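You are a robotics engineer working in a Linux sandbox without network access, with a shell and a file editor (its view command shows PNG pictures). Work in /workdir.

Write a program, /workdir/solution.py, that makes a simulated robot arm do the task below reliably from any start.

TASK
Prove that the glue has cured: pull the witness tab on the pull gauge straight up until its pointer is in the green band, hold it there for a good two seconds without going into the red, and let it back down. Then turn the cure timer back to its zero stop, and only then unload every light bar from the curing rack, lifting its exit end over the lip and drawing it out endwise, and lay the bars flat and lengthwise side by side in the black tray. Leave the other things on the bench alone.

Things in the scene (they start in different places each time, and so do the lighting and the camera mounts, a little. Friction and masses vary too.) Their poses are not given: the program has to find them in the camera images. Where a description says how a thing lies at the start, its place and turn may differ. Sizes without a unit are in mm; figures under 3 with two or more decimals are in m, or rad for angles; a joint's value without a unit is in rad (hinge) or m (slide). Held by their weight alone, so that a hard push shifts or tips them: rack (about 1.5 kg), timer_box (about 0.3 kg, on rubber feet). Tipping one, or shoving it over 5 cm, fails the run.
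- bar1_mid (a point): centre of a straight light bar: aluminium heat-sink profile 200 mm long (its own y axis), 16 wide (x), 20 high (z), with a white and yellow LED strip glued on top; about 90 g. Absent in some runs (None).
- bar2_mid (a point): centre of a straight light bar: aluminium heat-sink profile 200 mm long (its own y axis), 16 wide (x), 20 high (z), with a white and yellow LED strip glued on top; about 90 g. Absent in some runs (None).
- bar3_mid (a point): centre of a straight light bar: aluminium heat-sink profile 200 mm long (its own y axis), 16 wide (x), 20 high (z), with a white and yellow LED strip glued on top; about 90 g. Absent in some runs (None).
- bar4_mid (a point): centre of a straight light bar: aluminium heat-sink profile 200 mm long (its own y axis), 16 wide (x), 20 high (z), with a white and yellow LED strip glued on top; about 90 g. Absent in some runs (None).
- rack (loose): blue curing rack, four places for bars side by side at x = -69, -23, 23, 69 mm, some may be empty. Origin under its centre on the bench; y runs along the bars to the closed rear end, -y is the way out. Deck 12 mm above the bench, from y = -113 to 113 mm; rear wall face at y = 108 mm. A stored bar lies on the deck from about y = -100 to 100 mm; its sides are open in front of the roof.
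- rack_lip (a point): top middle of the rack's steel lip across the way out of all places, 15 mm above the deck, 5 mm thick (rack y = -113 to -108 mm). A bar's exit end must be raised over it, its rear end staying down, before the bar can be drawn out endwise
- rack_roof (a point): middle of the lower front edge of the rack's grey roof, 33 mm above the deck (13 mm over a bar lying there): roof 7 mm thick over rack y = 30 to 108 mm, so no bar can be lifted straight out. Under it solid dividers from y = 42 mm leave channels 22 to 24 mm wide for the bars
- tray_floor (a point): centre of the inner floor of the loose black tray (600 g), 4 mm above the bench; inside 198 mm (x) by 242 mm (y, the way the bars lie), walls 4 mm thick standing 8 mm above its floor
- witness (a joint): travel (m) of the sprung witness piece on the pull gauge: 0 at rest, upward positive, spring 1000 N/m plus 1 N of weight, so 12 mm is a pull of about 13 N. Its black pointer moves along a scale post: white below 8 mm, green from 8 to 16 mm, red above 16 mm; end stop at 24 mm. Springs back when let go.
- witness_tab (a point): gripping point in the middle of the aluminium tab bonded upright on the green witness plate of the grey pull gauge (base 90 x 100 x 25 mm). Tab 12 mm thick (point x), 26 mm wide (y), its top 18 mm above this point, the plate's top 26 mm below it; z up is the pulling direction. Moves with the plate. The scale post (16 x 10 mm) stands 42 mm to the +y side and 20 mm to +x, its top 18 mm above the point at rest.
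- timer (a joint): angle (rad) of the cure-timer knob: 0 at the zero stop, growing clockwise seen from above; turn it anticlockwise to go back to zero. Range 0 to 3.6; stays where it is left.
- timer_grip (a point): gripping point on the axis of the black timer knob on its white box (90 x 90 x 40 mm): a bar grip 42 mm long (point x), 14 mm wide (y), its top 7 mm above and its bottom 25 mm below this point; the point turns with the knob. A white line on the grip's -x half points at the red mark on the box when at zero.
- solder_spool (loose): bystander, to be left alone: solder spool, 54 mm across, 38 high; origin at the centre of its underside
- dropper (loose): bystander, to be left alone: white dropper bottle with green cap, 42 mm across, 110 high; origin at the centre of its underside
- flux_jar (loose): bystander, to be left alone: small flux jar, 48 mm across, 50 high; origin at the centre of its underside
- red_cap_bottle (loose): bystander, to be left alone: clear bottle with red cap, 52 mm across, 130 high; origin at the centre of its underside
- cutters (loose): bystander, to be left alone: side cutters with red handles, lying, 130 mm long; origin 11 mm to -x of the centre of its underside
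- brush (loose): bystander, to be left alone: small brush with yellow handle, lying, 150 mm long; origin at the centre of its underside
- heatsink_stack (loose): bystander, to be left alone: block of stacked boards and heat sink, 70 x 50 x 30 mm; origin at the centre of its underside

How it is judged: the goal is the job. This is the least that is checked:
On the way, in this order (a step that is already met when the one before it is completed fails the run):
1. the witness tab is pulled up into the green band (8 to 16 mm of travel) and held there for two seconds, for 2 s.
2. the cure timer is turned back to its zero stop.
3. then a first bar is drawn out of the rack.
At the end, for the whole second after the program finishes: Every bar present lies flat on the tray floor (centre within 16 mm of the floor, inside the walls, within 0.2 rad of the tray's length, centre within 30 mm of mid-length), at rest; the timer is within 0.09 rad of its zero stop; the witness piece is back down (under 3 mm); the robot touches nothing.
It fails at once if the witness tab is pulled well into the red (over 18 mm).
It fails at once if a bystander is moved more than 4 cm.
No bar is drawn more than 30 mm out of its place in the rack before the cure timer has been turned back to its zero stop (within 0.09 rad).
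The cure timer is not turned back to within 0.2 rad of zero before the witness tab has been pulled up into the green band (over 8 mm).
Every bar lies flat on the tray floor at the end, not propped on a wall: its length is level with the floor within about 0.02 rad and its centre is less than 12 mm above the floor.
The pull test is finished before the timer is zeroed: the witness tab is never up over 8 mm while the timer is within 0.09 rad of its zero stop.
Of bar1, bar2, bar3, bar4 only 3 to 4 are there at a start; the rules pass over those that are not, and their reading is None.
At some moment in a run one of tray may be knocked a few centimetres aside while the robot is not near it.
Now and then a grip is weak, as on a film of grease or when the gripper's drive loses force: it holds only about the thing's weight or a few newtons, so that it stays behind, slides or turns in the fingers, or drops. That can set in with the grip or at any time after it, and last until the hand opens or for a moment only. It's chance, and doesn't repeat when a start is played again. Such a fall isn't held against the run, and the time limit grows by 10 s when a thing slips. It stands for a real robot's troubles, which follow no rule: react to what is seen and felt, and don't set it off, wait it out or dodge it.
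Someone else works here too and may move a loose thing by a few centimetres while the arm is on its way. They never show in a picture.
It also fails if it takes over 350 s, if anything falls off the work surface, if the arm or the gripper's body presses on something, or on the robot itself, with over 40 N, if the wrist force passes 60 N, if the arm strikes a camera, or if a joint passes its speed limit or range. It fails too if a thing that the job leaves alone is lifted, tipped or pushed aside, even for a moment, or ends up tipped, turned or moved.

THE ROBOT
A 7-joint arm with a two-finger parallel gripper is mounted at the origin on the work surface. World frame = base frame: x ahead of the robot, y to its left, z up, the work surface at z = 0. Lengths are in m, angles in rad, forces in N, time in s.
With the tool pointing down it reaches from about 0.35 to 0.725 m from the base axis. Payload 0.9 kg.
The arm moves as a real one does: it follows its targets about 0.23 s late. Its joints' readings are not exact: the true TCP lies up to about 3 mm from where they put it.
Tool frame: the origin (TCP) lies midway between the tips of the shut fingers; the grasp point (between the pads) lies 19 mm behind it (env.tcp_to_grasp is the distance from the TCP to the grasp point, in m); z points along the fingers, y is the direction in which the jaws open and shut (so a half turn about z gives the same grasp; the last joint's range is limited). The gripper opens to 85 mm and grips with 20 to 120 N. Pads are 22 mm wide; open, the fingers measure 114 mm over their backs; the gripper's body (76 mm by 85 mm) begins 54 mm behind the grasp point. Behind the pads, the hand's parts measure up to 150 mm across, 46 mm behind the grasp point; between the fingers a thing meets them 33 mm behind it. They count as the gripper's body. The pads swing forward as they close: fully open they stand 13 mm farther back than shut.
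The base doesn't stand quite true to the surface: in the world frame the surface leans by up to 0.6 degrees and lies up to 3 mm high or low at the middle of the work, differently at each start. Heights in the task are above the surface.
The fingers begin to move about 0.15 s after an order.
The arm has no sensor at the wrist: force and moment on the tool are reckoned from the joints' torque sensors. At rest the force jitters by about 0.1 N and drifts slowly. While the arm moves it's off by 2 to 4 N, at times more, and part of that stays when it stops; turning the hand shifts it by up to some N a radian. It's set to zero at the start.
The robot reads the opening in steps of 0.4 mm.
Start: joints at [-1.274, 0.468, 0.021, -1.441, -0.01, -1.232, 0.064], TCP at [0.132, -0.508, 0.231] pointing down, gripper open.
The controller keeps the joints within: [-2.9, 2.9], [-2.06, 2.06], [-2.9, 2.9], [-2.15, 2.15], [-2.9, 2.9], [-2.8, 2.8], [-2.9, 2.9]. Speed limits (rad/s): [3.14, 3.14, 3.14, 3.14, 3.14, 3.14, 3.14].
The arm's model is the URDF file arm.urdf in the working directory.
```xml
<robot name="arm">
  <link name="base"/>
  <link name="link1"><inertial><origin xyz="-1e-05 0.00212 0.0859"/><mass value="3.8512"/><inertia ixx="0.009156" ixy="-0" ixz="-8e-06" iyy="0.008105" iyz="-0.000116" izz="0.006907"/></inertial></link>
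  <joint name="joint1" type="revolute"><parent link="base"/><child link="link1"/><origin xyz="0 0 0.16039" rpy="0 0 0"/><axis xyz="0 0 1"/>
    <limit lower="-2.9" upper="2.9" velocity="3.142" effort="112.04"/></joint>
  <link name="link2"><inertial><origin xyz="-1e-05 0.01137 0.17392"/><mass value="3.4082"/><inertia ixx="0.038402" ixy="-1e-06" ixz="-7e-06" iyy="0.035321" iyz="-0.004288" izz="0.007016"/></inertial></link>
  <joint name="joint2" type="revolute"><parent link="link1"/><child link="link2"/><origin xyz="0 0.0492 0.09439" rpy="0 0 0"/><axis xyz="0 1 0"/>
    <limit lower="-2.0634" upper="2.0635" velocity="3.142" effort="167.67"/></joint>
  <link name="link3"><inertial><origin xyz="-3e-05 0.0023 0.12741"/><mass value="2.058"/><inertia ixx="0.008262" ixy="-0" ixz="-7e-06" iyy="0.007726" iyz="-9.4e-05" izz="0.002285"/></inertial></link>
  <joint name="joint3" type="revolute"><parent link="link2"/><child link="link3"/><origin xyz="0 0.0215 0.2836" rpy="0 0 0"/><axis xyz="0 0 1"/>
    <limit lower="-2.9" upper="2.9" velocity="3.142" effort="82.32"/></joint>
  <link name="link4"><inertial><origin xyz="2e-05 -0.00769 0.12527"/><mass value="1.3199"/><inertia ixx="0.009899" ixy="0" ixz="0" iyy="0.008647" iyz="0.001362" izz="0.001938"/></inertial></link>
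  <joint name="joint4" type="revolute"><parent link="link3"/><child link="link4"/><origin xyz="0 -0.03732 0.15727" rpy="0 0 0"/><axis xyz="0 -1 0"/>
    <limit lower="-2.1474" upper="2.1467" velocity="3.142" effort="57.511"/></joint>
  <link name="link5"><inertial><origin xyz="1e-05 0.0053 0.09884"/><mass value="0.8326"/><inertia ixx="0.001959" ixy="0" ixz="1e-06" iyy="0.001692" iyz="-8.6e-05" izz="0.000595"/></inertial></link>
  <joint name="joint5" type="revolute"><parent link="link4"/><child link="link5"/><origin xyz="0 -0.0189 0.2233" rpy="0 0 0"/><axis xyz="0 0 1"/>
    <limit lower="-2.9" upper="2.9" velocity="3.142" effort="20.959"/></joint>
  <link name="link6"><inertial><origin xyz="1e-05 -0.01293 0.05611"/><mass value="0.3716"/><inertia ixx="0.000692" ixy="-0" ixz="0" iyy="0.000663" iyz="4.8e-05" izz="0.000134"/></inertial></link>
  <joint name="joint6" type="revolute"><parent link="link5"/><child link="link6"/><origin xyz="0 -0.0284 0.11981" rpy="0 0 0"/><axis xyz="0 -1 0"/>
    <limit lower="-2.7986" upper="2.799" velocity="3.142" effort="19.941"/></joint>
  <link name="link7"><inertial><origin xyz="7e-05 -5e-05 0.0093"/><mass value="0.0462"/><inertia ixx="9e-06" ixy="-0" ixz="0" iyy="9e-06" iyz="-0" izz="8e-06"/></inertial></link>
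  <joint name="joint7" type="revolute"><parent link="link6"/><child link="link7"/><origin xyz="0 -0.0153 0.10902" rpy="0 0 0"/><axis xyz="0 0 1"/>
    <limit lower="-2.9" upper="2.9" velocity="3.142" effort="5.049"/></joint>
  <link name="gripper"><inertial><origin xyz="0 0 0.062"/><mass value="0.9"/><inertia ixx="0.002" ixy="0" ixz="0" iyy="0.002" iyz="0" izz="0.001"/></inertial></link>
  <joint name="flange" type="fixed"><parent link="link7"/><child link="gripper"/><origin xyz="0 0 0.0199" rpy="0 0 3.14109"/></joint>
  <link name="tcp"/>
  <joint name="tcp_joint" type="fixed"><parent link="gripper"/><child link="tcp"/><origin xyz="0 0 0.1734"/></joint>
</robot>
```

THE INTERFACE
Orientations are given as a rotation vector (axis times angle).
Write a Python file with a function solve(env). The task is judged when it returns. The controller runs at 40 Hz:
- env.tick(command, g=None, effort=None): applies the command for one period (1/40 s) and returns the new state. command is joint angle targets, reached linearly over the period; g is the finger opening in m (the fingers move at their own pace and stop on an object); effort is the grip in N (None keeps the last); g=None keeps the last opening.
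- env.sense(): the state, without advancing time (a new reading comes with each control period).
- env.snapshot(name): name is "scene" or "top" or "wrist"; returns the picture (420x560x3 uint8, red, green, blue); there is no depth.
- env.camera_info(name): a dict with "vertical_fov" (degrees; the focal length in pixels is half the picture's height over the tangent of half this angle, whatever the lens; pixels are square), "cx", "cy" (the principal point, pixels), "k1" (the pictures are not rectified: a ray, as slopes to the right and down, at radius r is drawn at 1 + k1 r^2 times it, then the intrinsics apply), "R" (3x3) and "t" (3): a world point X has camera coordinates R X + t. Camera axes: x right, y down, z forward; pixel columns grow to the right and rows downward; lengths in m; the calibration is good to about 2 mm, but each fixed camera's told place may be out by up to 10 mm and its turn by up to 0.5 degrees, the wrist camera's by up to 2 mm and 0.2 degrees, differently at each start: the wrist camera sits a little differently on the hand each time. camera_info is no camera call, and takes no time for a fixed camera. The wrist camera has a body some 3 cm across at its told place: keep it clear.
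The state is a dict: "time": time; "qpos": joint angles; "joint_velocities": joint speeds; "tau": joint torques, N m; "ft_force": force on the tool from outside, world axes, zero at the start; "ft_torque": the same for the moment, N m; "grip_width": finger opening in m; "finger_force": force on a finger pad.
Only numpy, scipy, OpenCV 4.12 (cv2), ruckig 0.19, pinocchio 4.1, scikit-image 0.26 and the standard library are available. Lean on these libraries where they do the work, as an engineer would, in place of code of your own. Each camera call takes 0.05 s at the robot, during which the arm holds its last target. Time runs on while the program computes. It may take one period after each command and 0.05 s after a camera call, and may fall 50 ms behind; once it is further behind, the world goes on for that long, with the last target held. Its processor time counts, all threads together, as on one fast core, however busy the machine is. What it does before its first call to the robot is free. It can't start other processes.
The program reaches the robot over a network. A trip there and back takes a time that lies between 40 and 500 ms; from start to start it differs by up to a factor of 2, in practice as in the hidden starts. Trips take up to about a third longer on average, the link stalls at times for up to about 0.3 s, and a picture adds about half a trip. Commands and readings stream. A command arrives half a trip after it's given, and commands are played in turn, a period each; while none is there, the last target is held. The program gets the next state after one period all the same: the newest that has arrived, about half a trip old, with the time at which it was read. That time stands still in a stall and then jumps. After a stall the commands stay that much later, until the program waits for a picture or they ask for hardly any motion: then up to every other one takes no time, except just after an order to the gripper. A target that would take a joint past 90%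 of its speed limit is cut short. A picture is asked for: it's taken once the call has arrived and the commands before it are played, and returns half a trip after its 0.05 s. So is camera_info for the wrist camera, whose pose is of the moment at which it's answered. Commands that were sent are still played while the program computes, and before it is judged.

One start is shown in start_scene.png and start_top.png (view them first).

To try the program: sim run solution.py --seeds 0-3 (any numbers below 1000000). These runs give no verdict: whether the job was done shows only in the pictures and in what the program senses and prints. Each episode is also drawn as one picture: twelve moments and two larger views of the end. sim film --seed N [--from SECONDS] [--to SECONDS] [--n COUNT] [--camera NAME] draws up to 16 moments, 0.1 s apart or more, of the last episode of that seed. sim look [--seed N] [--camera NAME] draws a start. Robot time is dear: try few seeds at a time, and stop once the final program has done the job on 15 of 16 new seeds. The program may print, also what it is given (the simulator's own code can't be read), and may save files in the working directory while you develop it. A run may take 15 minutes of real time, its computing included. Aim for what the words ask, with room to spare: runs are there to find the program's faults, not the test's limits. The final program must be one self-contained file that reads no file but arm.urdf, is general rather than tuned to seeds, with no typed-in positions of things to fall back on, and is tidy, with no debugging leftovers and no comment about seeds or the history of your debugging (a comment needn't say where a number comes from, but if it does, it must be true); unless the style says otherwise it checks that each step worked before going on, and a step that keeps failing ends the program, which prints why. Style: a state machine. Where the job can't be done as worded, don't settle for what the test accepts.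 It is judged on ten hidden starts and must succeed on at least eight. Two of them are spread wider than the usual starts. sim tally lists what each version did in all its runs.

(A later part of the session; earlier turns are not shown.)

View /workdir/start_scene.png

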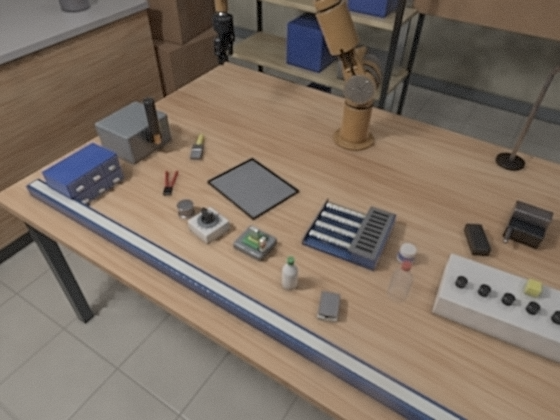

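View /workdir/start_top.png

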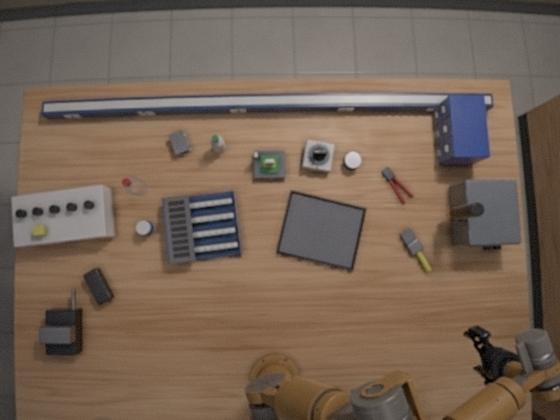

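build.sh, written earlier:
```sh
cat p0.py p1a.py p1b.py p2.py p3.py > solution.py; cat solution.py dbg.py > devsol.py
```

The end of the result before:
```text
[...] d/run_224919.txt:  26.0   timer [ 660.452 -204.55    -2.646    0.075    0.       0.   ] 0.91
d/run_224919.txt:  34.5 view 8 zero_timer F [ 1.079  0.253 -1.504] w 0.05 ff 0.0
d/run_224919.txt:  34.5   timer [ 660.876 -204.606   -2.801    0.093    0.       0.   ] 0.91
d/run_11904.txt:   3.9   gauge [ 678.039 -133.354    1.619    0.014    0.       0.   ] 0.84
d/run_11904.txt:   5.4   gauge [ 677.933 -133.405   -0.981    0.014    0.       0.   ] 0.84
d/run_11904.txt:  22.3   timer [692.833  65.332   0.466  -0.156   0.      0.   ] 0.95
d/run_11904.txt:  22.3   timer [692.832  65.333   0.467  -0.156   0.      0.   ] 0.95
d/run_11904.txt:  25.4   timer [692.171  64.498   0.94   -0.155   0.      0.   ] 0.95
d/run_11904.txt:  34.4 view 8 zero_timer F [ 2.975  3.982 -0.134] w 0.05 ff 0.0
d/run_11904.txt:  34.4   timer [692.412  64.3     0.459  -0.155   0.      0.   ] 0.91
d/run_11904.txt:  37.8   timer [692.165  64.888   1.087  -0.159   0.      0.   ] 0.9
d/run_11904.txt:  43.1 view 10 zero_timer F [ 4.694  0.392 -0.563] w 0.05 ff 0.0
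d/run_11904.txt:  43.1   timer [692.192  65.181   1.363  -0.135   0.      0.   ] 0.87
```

```bash
cd /workdir && for s in 1 2 4; do sim film --seed $s --n 16 --camera top; done; sim film --help
```

```text
picture: /workdir/pics/part_5_1.png
picture: /workdir/pics/part_6_2.png
picture: /workdir/pics/part_7_4.png
usage: sim film [-h] [--seed SEED] [--from START] [--to STOP] [--n N]
                [--camera CAMERA]

options:
  -h, --help       show this help message and exit
  --seed SEED
  --from START
  --to STOP
  --n N
  --camera CAMERA
```

View /workdir/pics/film_92_1.png

View /workdir/pics/film_93_2.png

View /workdir/pics/film_94_4.png

View /workdir/pics/part_5_1.png

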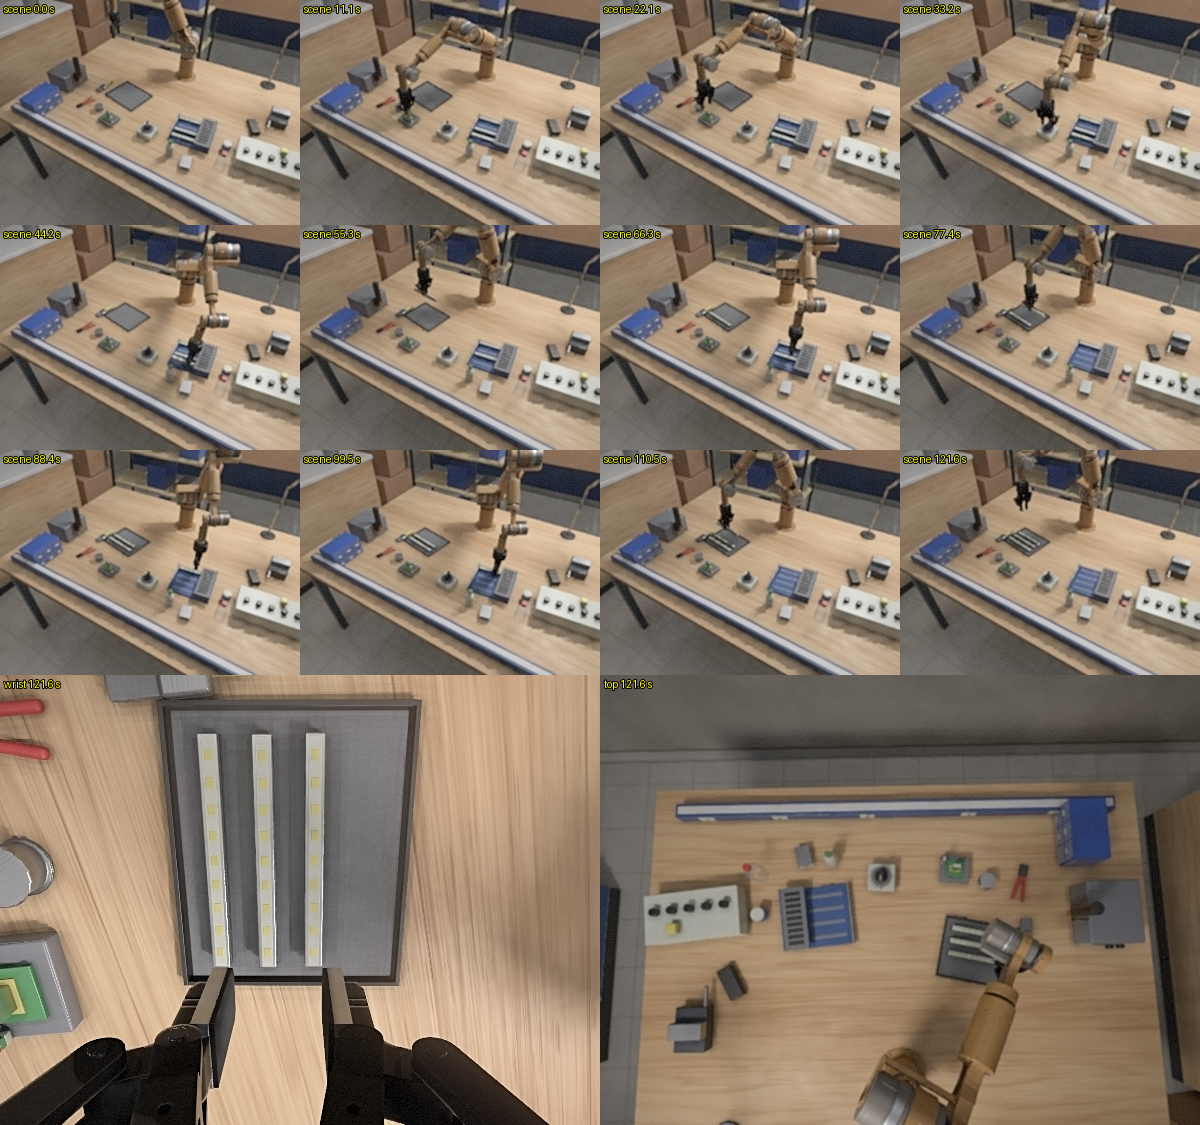

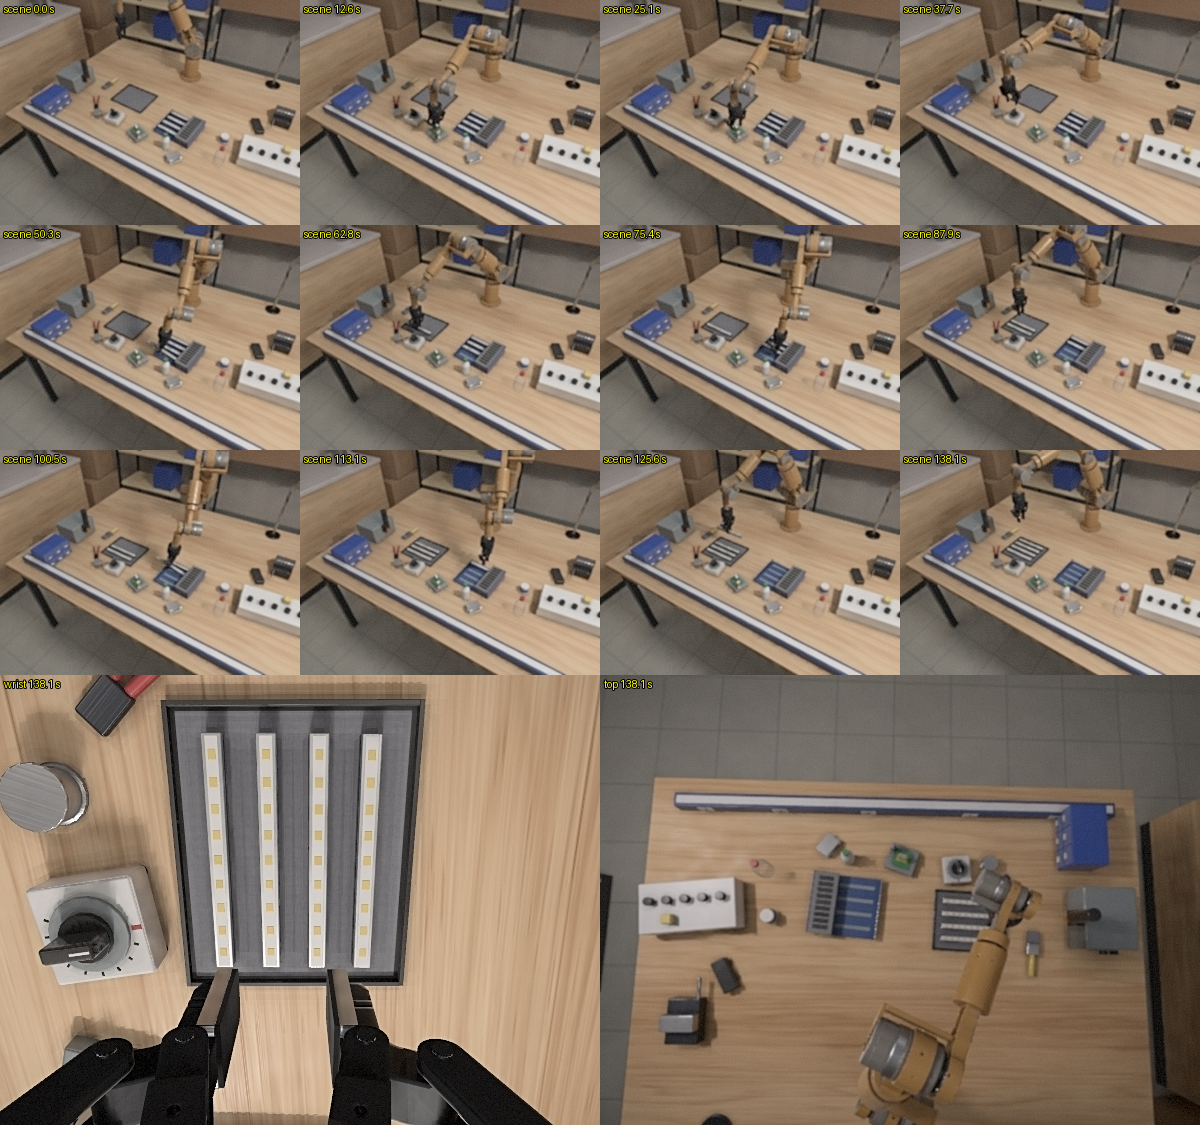

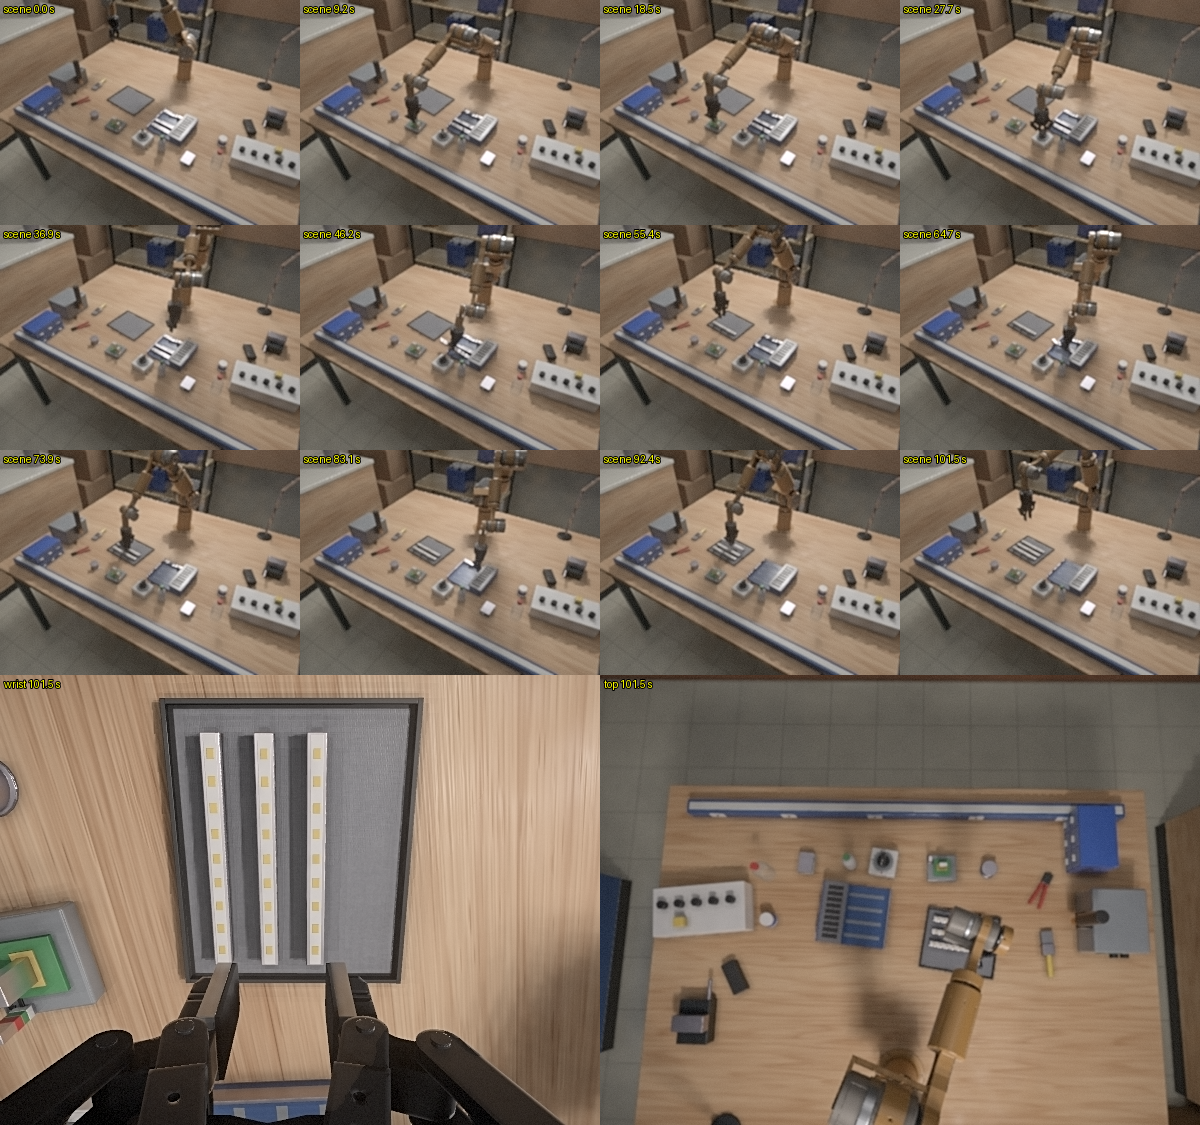

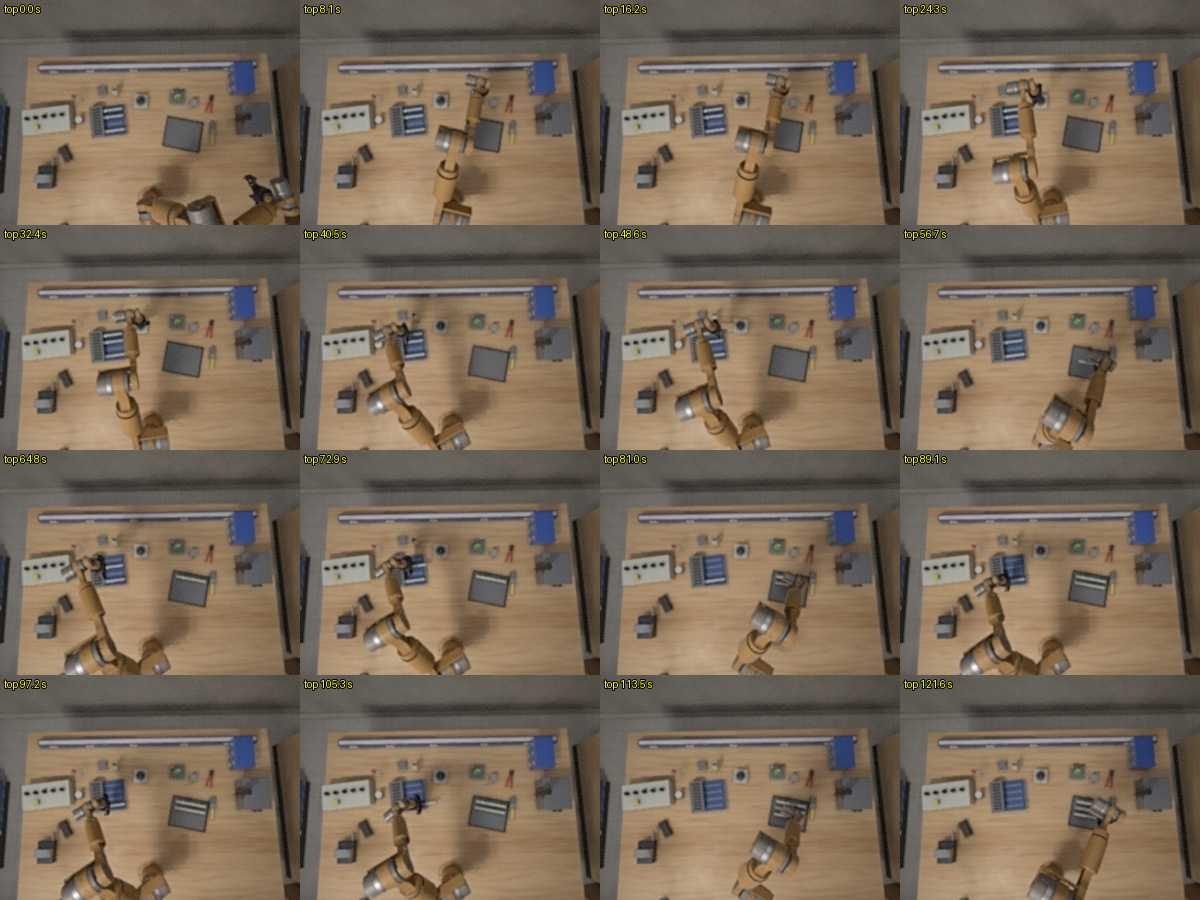

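```bash
cd /workdir && cat > idle.py <<'E'
def solve(env):
    q=env.sense()["qpos"]
    for _ in range(40*60): env.tick(q)
E
sim run idle.py --seeds 1; sim tally | tail -2
```

```text
seed 1: ran (61.38 s)
  peaks (forces smoothed over 0.04 s; joint_speed as a share of its limit): {'wrist_N': 0.04, 'joint_speed': 0.0}; upsets: ['tray knocked at 39.8 s']
seed 1 drawn, picture: /workdir/pics/film_95_1.png
1 run
version 21, idle.py: 1 runs, on seeds 1; peak wrist force 0 N, highest fall 0 mm, largest shift of a thing to be left alone 3 mm
The program as it stands hasn't run.
```

```bash
cd /workdir && rm idle.py; sh build.sh; awk 'length>120' solution.py; python -m pyflakes solution.py 2>&1 | head; md5sum solution.py; sim run solution.py --seeds 6000-6007; cat ends.py; python ends.py 6000 6001 6002 6003 6004 6005 6006 6007
```

View /workdir/m.png

```text
9b410e0b8ce60e34a7f7a1829adefecf  solution.py
seed 6000: ran (114.02 s, 2.01 s of it while the program computed)
  peaks (forces smoothed over 0.04 s; joint_speed as a share of its limit): {'wrist_N': 15.86, 'joint_speed': 0.53}; upsets: ['tray knocked at 29.6 s', 'tray was moved 20 mm at 50.6 s']
  printed:
      18.0 s  witness held at 12.2 mm, 18.3 N
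      28.0 s  turning the timer back from 2.18 rad
      34.3 s  timer at -0.008 rad
      51.9 s  the tray is not seen where it was; looking from higher up
      61.4 s  bar 1 of 3 is put down
      83.8 s  bar 2 of 3 is put down
     106.5 s  bar 3 of 3 is put down
     112.4 s  3 of 3 bars lie well in the tray
     112.4 s  job done
seed 6001: ran (110.16 s, 1.95 s of it while the program computed)
  peaks (forces smoothed over 0.04 s; joint_speed as a share of its limit): {'wrist_N': 16.88, 'joint_speed': 0.53}; upsets: ['tray knocked at 40.9 s']
  printed:
      17.7 s  witness held at 10.8 mm, 19.2 N
      27.0 s  turning the timer back from 1.02 rad
      31.4 s  timer at 0.004 rad
      47.8 s  the tray is not seen where it was; looking from higher up
      57.0 s  bar 1 of 3 is put down
      78.0 s  bar 2 of 3 is put down
      94.3 s  the tray is not seen where it was; looking from higher up
     103.1 s  bar 3 of 3 is put down
     108.6 s  3 of 3 bars lie well in the tray
     108.6 s  job done
seed 6002: ran (129.28 s, 1.96 s of it while the program computed)
  peaks (forces smoothed over 0.04 s; joint_speed as a share of its limit): {'wrist_N': 15.53, 'joint_speed': 0.54}; upsets: ['tray knocked at 35.3 s', 'tray was moved 30 mm at 46.6 s']
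  printed:
      17.5 s  witness held at 11.6 mm, 21.1 N
      27.0 s  turning the timer back from 1.04 rad
      31.5 s  timer at -0.001 rad
      47.8 s  the tray is not seen where it was; looking from higher up
      58.1 s  bar 1 of 4 is put down
      79.6 s  bar 2 of 4 is put down
     100.9 s  bar 3 of 4 is put down
     122.4 s  bar 4 of 4 is put down
     127.7 s  4 of 4 bars lie well in the tray
     127.7 s  job done
seed 6003: ran (125.34 s, 2.31 s of it while the program computed)
  peaks (forces smoothed over 0.04 s; joint_speed as a share of its limit): {'wrist_N': 15.08, 'joint_speed': 0.53}
  printed:
      17.3 s  witness held at 11.0 mm, 18.1 N
      26.9 s  turning the timer back from 2.50 rad
      33.4 s  timer at -0.003 rad
      54.7 s  bar 1 of 4 is put down
      76.1 s  bar 2 of 4 is put down
      97.1 s  bar 3 of 4 is put down
     118.4 s  bar 4 of 4 is put down
     123.7 s  4 of 4 bars lie well in the tray
     123.7 s  job done
seed 6004: ran (128.51 s, 2.14 s of it while the program computed)
  peaks (forces smoothed over 0.04 s; joint_speed as a share of its limit): {'wrist_N': 15.83, 'joint_speed': 0.53}; upsets: ['tray knocked at 58.2 s']
  printed:
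      18.6 s  witness held at 11.2 mm, 20.1 N
      28.3 s  turning the timer back from 1.64 rad
      33.8 s  timer at -0.002 rad
      56.5 s  bar 1 of 4 is put down
      78.1 s  bar 2 of 4 is put down
      99.8 s  bar 3 of 4 is put down
     121.7 s  bar 4 of 4 is put down
     127.0 s  4 of 4 bars lie well in the tray
     127.0 s  job done
seed 6005: ran (141.54 s, 2.38 s of it while the program computed)
  peaks (forces smoothed over 0.04 s; joint_speed as a share of its limit): {'wrist_N': 18.8, 'joint_speed': 0.53}; upsets: ['tray was moved 30 mm at 52.8 s', 'tray knocked at 65.2 s']
  printed:
      21.2 s  witness held at 12.0 mm, 18.5 N
      31.2 s  turning the timer back from 2.36 rad
      37.7 s  timer at -0.002 rad
      54.4 s  the tray is not seen where it was; looking from higher up
      63.6 s  bar 1 of 4 is put down
      79.6 s  the tray is not seen where it was; looking from higher up
      88.8 s  bar 2 of 4 is put down
     104.8 s  the tray is not seen where it was; looking from higher up
     113.9 s  bar 3 of 4 is put down
     135.3 s  bar 4 of 4 is put down
     140.0 s  4 of 4 bars lie well in the tray
     140.0 s  job done
seed 6006: ran (109.11 s, 2.25 s of it while the program computed)
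  peaks (forces smoothed over 0.04 s; joint_speed as a share of its limit): {'wrist_N': 15.3, 'joint_speed': 0.54}
  printed:
      18.2 s  witness held at 11.5 mm, 19.2 N
      27.7 s  turning the timer back from 2.14 rad
      33.7 s  timer at -0.005 rad
      50.4 s  the tray is not seen where it was; looking from higher up
      59.6 s  bar 1 of 3 is put down
      80.7 s  bar 2 of 3 is put down
     102.1 s  bar 3 of 3 is put down
     107.6 s  3 of 3 bars lie well in the tray
     107.6 s  job done
seed 6007: ran (117.02 s, 1.82 s of it while the program computed)
  peaks (forces smoothed over 0.04 s; joint_speed as a share of its limit): {'wrist_N': 19.6, 'joint_speed': 0.53}; upsets: ['tray knocked at 49.2 s']
  printed:
      20.9 s  witness held at 12.2 mm, 17.3 N
      31.1 s  turning the timer back from 2.14 rad
      37.3 s  timer at 0.001 rad
      54.9 s  the tray is not seen where it was; looking from higher up
      64.3 s  bar 1 of 3 is put down
      86.7 s  bar 2 of 3 is put down
     109.5 s  bar 3 of 3 is put down
     115.4 s  3 of 3 bars lie well in the tray
     115.4 s  job done
seed 6000 drawn, picture: /workdir/pics/film_103_6000.png
seed 6001 drawn, picture: /workdir/pics/film_103_6001.png
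seed 6002 drawn, picture: /workdir/pics/film_103_6002.png
seed 6003 drawn, picture: /workdir/pics/film_103_6003.png
seed 6004 drawn, picture: /workdir/pics/film_103_6004.png
seed 6005 drawn, picture: /workdir/pics/film_103_6005.png
seed 6006 drawn, picture: /workdir/pics/film_103_6006.png
seed 6007 drawn, picture: /workdir/pics/film_103_6007.png
8 run
import cv2,sys,glob,numpy as np,os
ims=[]
for s in sys.argv[1:]:
    im=cv2.imread(max(glob.glob(f'pics/film_*_{s}.png'),key=os.path.getmtime))[675:]; cv2.putText(im,s,(500,30),0,1,(0,255,255),2); ims.append(im)
cv2.imwrite('m.png',np.vstack([np.hstack(ims[i:i+2]) for i in range(0,len(ims),2)]))
```

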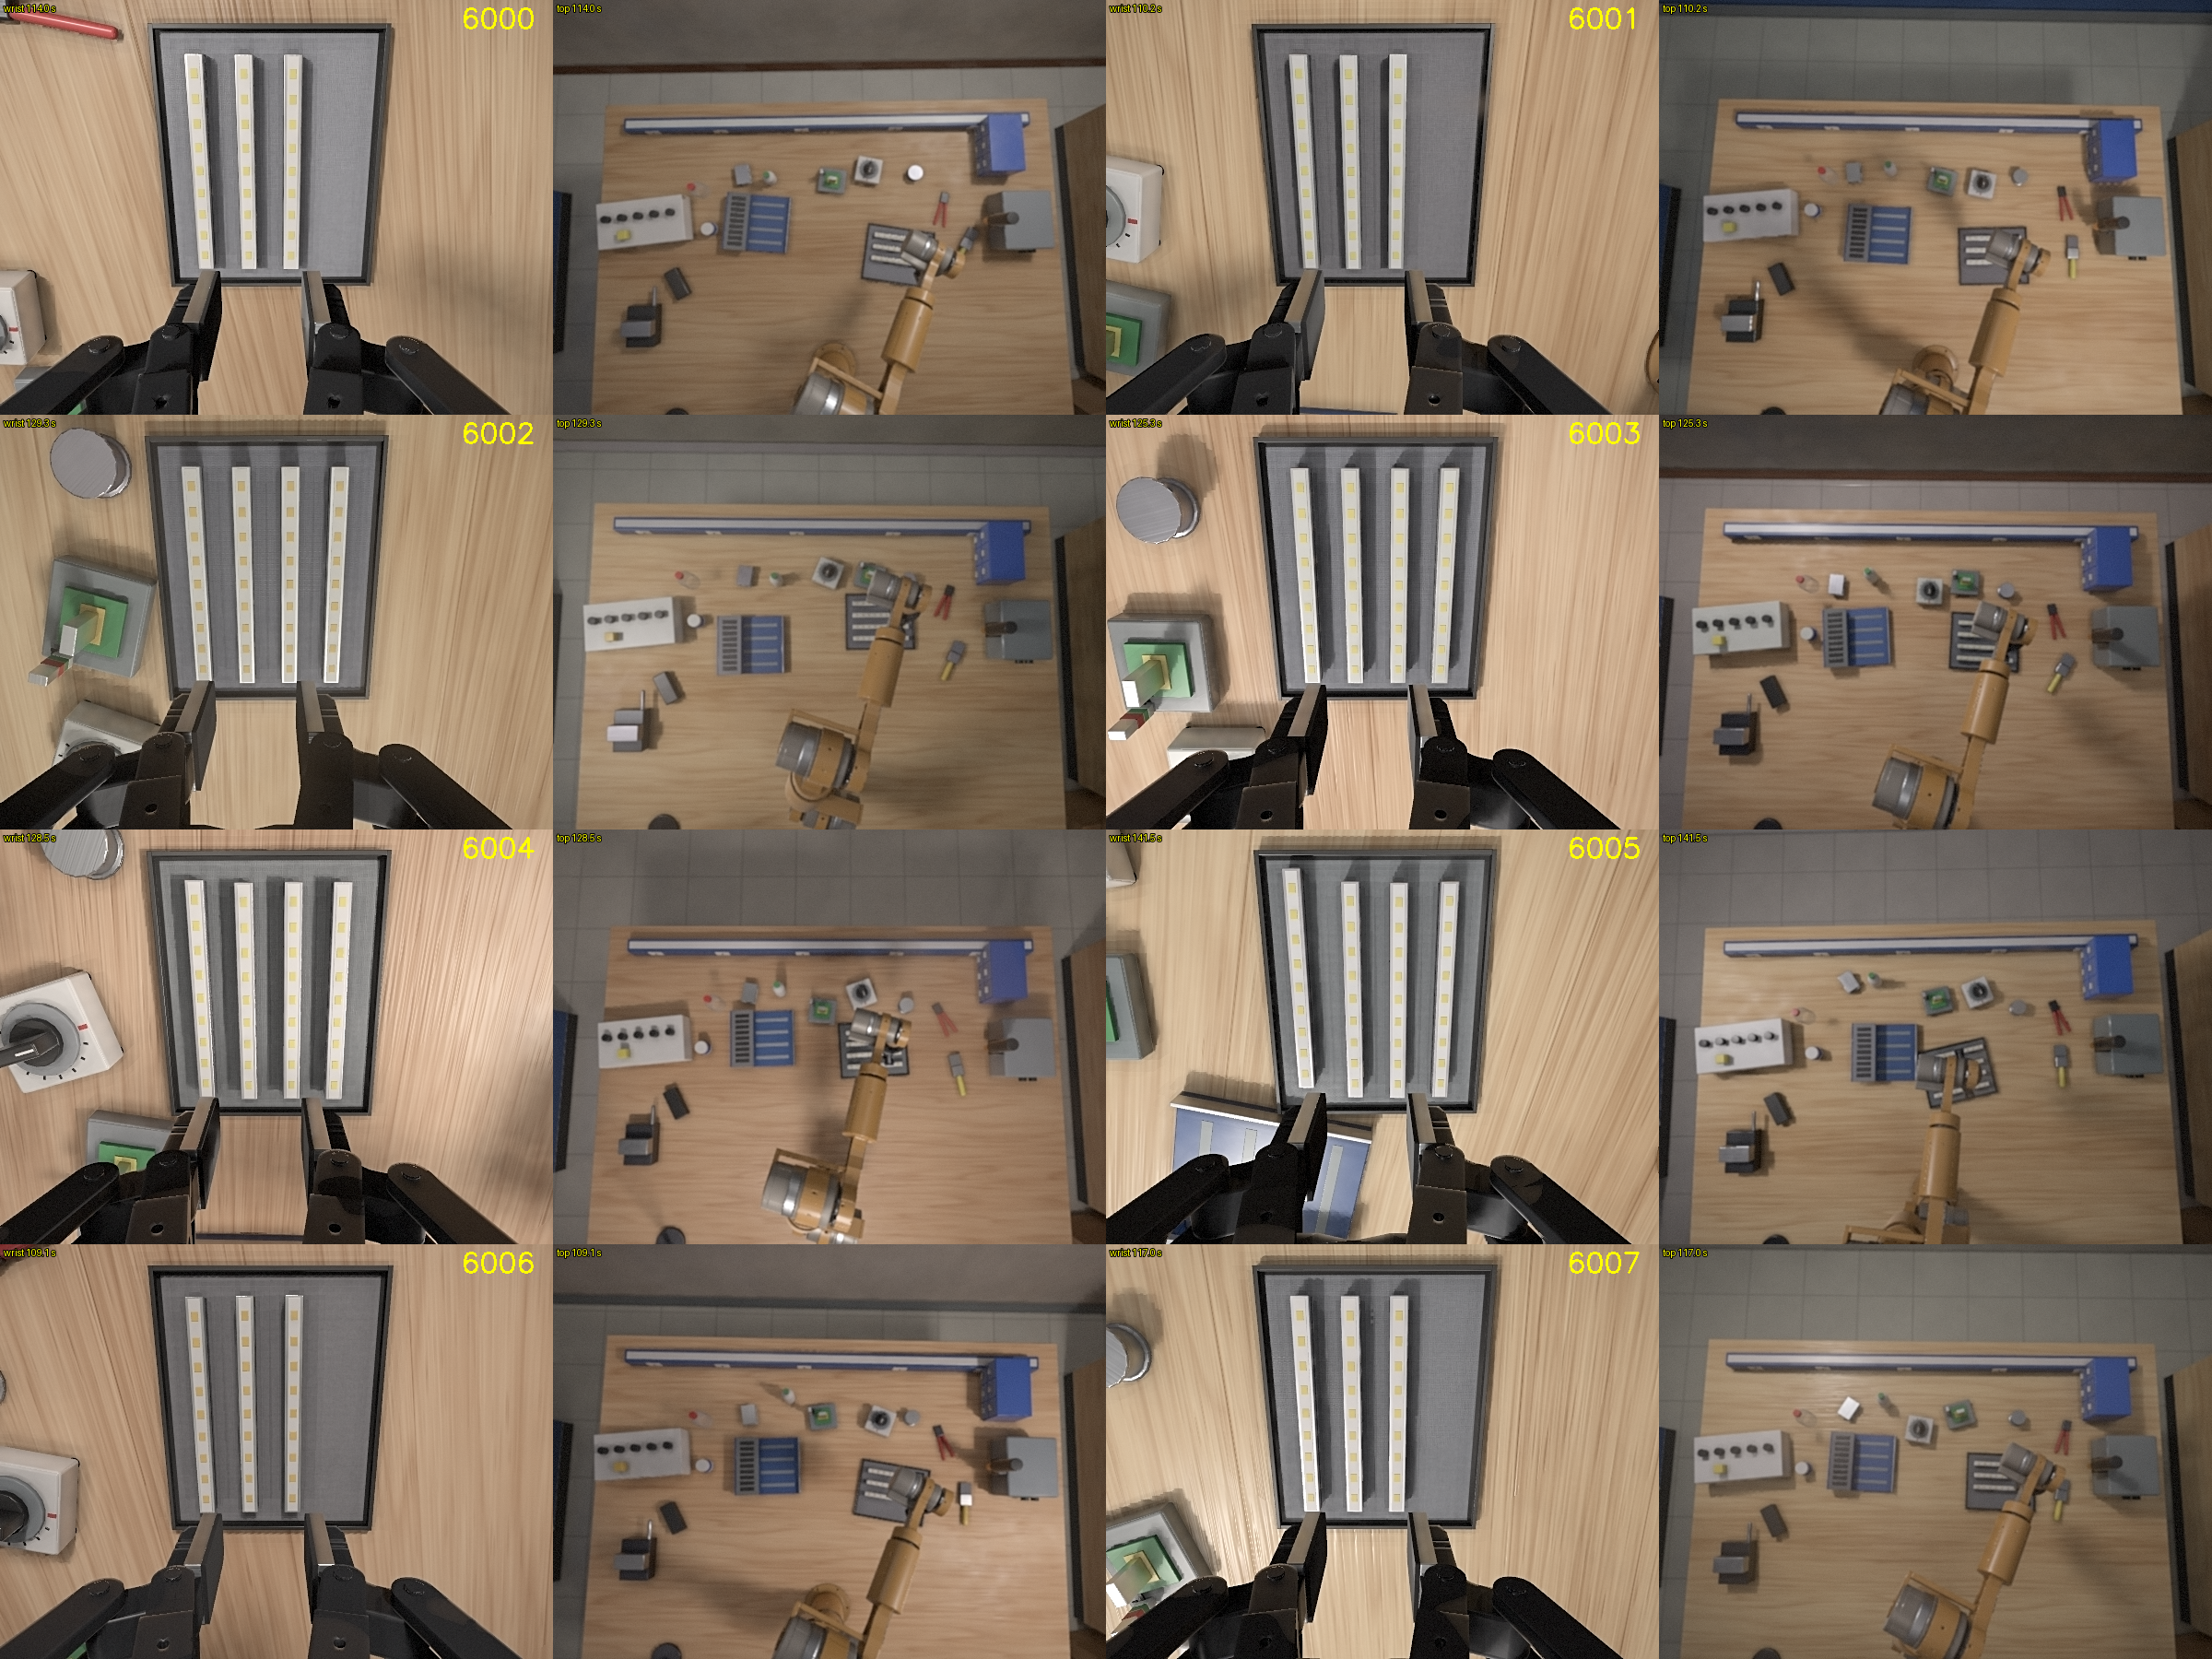

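```bash
cd /workdir && sim run solution.py --seeds 6008-6015 | grep -v drawn; python ends.py 6008 6009 6010 6011 6012 6013 6014 6015; sim tally | tail -3; md5sum solution.py
```

View /workdir/m.png

```text
seed 6008: ran (138.43 s, 2.01 s of it while the program computed)
  peaks (forces smoothed over 0.04 s; joint_speed as a share of its limit): {'wrist_N': 18.25, 'joint_speed': 0.53}; upsets: ['tray knocked at 8.0 s']
  printed:
      18.0 s  witness held at 10.8 mm, 16.9 N
      27.8 s  turning the timer back from 2.24 rad
      34.0 s  timer at 0.002 rad
      50.6 s  the tray is not seen where it was; looking from higher up
      59.8 s  bar 1 of 4 is put down
      80.5 s  bar 2 of 4 is put down
     101.8 s  bar 3 of 4 is put down
     110.5 s  grasp_bar failed: the grip is weak, 7 N
     131.6 s  bar 4 of 4 is put down
     136.9 s  4 of 4 bars lie well in the tray
     136.9 s  job done
seed 6009: ran (113.67 s, 1.93 s of it while the program computed)
  peaks (forces smoothed over 0.04 s; joint_speed as a share of its limit): {'wrist_N': 17.59, 'joint_speed': 0.54}; upsets: ['tray knocked at 60.9 s']
  printed:
      21.4 s  witness held at 12.3 mm, 18.9 N
      31.3 s  turning the timer back from 1.58 rad
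      36.9 s  timer at -0.001 rad
      59.3 s  bar 1 of 3 is put down
      75.8 s  the tray is not seen where it was; looking from higher up
      85.4 s  bar 2 of 3 is put down
     106.9 s  bar 3 of 3 is put down
     112.0 s  3 of 3 bars lie well in the tray
     112.0 s  job done
seed 6010: ran (137.71 s, 2.2 s of it while the program computed)
  peaks (forces smoothed over 0.04 s; joint_speed as a share of its limit): {'wrist_N': 15.83, 'joint_speed': 0.54}; upsets: ['tray was moved 23 mm at 2.8 s', 'tray knocked at 30.5 s']
  printed:
      17.7 s  witness held at 12.6 mm, 22.7 N
      27.1 s  turning the timer back from 1.20 rad
      31.8 s  timer at 0.001 rad
      48.6 s  the tray is not seen where it was; looking from higher up
      57.8 s  bar 1 of 4 is put down
      67.1 s  draw_bar failed: the bar's end did not come up with the hand
      88.1 s  bar 2 of 4 is put down
     109.1 s  bar 3 of 4 is put down
     130.8 s  bar 4 of 4 is put down
     136.1 s  4 of 4 bars lie well in the tray
     136.1 s  job done
seed 6011: ran (109.62 s, 1.65 s of it while the program computed)
  peaks (forces smoothed over 0.04 s; joint_speed as a share of its limit): {'wrist_N': 17.75, 'joint_speed': 0.53}; upsets: ['tray was moved 17 mm at 2.5 s', 'tray knocked at 21.3 s']
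  printed:
      20.8 s  witness held at 12.2 mm, 20.4 N
      30.6 s  turning the timer back from 1.05 rad
      35.2 s  timer at -0.000 rad
      51.8 s  the tray is not seen where it was; looking from higher up
      61.2 s  bar 1 of 3 is put down
      82.1 s  bar 2 of 3 is put down
     103.3 s  bar 3 of 3 is put down
     108.1 s  3 of 3 bars lie well in the tray
     108.1 s  job done
seed 6012: ran (137.46 s, 2.12 s of it while the program computed)
  peaks (forces smoothed over 0.04 s; joint_speed as a share of its limit): {'wrist_N': 15.53, 'joint_speed': 0.53}; upsets: ['tray knocked at 21.8 s']
  printed:
      18.2 s  witness held at 11.1 mm, 19.5 N
      28.4 s  turning the timer back from 2.39 rad
      35.0 s  timer at -0.008 rad
      51.8 s  the tray is not seen where it was; looking from higher up
      62.8 s  bar 1 of 4 is put down
      85.1 s  bar 2 of 4 is put down
     107.4 s  bar 3 of 4 is put down
     130.2 s  bar 4 of 4 is put down
     135.8 s  4 of 4 bars lie well in the tray
     135.8 s  job done
seed 6013: ran (137.99 s, 2.49 s of it while the program computed)
  peaks (forces smoothed over 0.04 s; joint_speed as a share of its limit): {'wrist_N': 16.12, 'joint_speed': 0.53}; upsets: ['tray knocked at 20.5 s', 'tray was moved 26 mm at 24.4 s']
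  printed:
      18.2 s  witness held at 10.6 mm, 16.9 N
      27.7 s  turning the timer back from 1.47 rad
      32.9 s  timer at 0.002 rad
      50.4 s  the tray is not seen where it was; looking from higher up
      59.6 s  bar 1 of 4 is put down
      67.2 s  grasp_bar failed: the grip is weak, 4 N
      88.3 s  bar 2 of 4 is put down
     109.7 s  bar 3 of 4 is put down
     131.2 s  bar 4 of 4 is put down
     136.5 s  4 of 4 bars lie well in the tray
     136.5 s  job done
seed 6014: ran (136.69 s, 2.89 s of it while the program computed)
  peaks (forces smoothed over 0.04 s; joint_speed as a share of its limit): {'wrist_N': 16.4, 'joint_speed': 0.54}; upsets: ['tray knocked at 33.5 s']
  printed:
      17.9 s  witness held at 11.1 mm, 18.8 N
      27.3 s  turning the timer back from 2.06 rad
      33.2 s  timer at -0.003 rad
      49.3 s  the tray is not seen where it was; looking from higher up
      58.6 s  bar 1 of 4 is put down
      72.0 s  draw_bar failed: the grip is weak, 12 N
      88.1 s  bar 2 of 4 is put down
     108.8 s  bar 3 of 4 is put down
     130.0 s  bar 4 of 4 is put down
     135.1 s  4 of 4 bars lie well in the tray
     135.1 s  job done
seed 6015: ran (152.55 s, 2.89 s of it while the program computed)
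  peaks (forces smoothed over 0.04 s; joint_speed as a share of its limit): {'wrist_N': 15.3, 'joint_speed': 0.53}
  printed:
      18.0 s  witness held at 11.1 mm, 18.2 N
      28.0 s  turning the timer back from 2.53 rad
      34.6 s  timer at 0.002 rad
      37.7 s  the rack is not recognised (33% of its edges seen); asking the top camera
      44.4 s  the rack is not recognised (33% of its edges seen); asking the top camera
      57.9 s  draw_bar failed: the bar's end did not come up with the hand
      74.1 s  the tray is not seen where it was; looking from higher up
      83.2 s  bar 1 of 4 is put down
     103.9 s  bar 2 of 4 is put down
     124.8 s  bar 3 of 4 is put down
     145.9 s  bar 4 of 4 is put down
     150.9 s  4 of 4 bars lie well in the tray
     150.9 s  job done
8 run
version 20, devsol.py: 3 runs, on seeds 1-2,4; peak wrist force 18 N, highest fall 0 mm, largest shift of a thing to be left alone 3 mm
version 21, idle.py: 1 runs, on seeds 1; peak wrist force 0 N, highest fall 0 mm, largest shift of a thing to be left alone 3 mm
version 22, solution.py as it stands: 16 runs, on seeds 6000-6015; peak wrist force 20 N, highest fall 2 mm, largest shift of a thing to be left alone 0 mm
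9b410e0b8ce60e34a7f7a1829adefecf  solution.py
```

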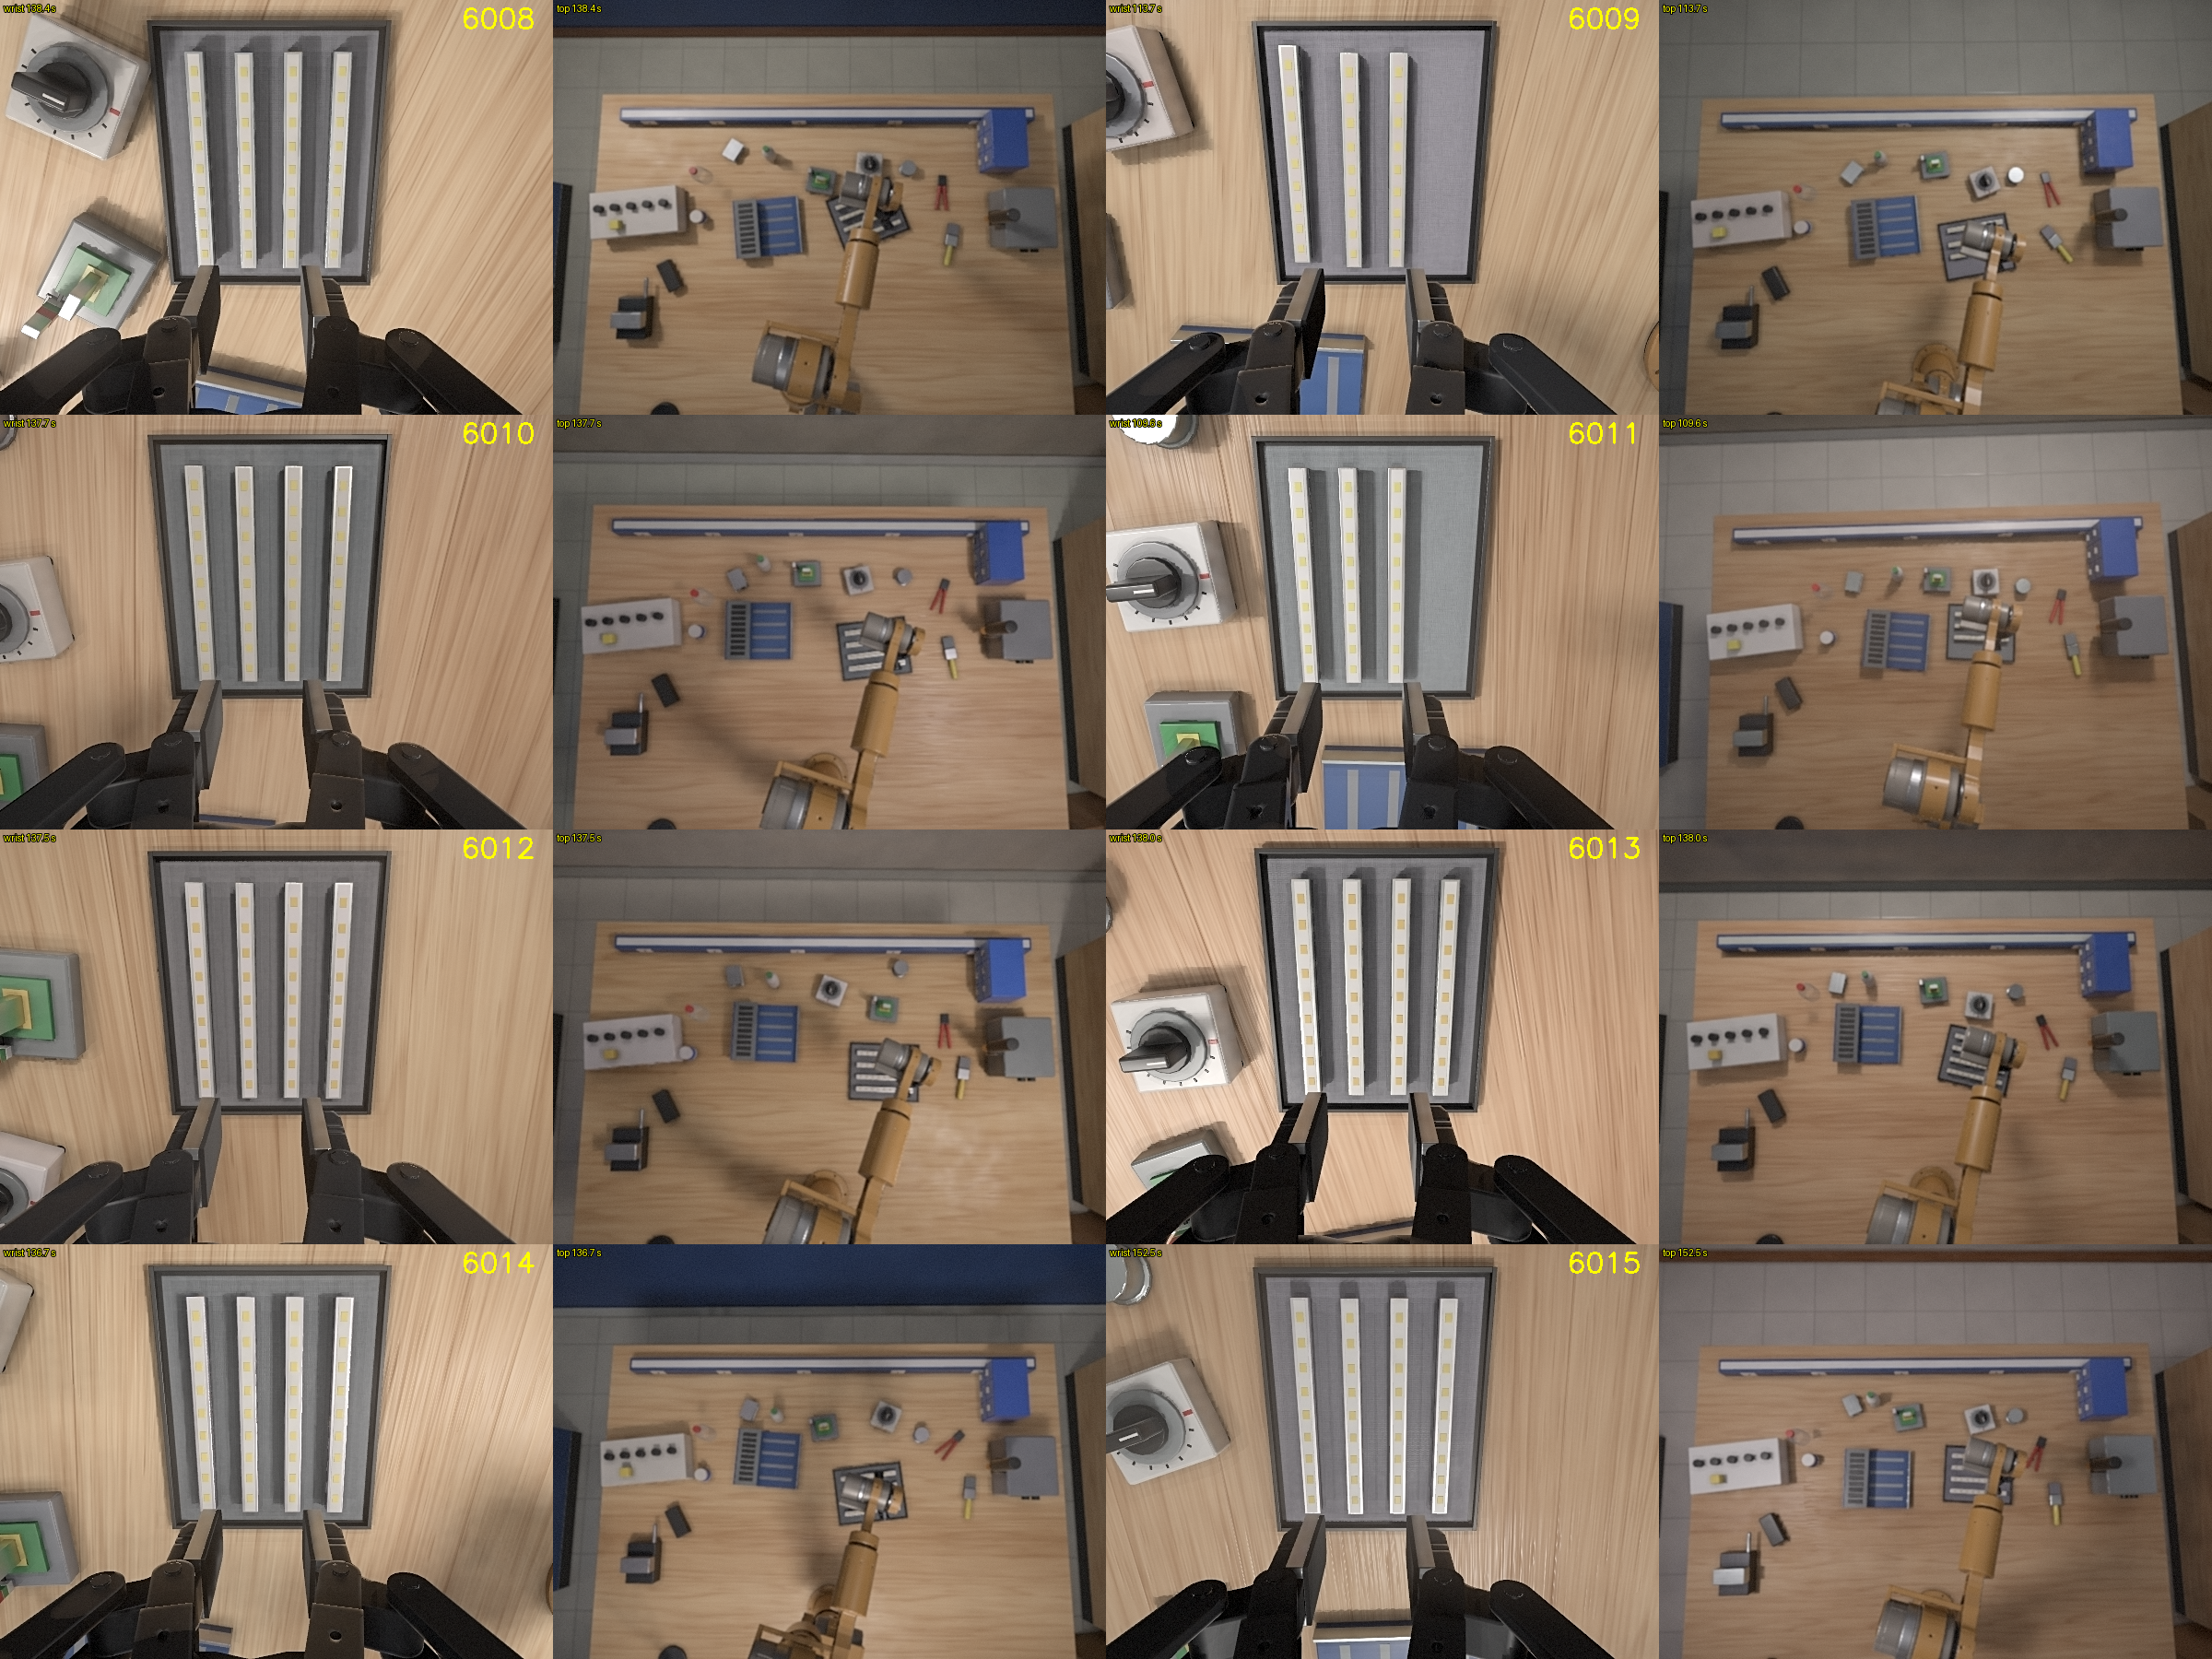

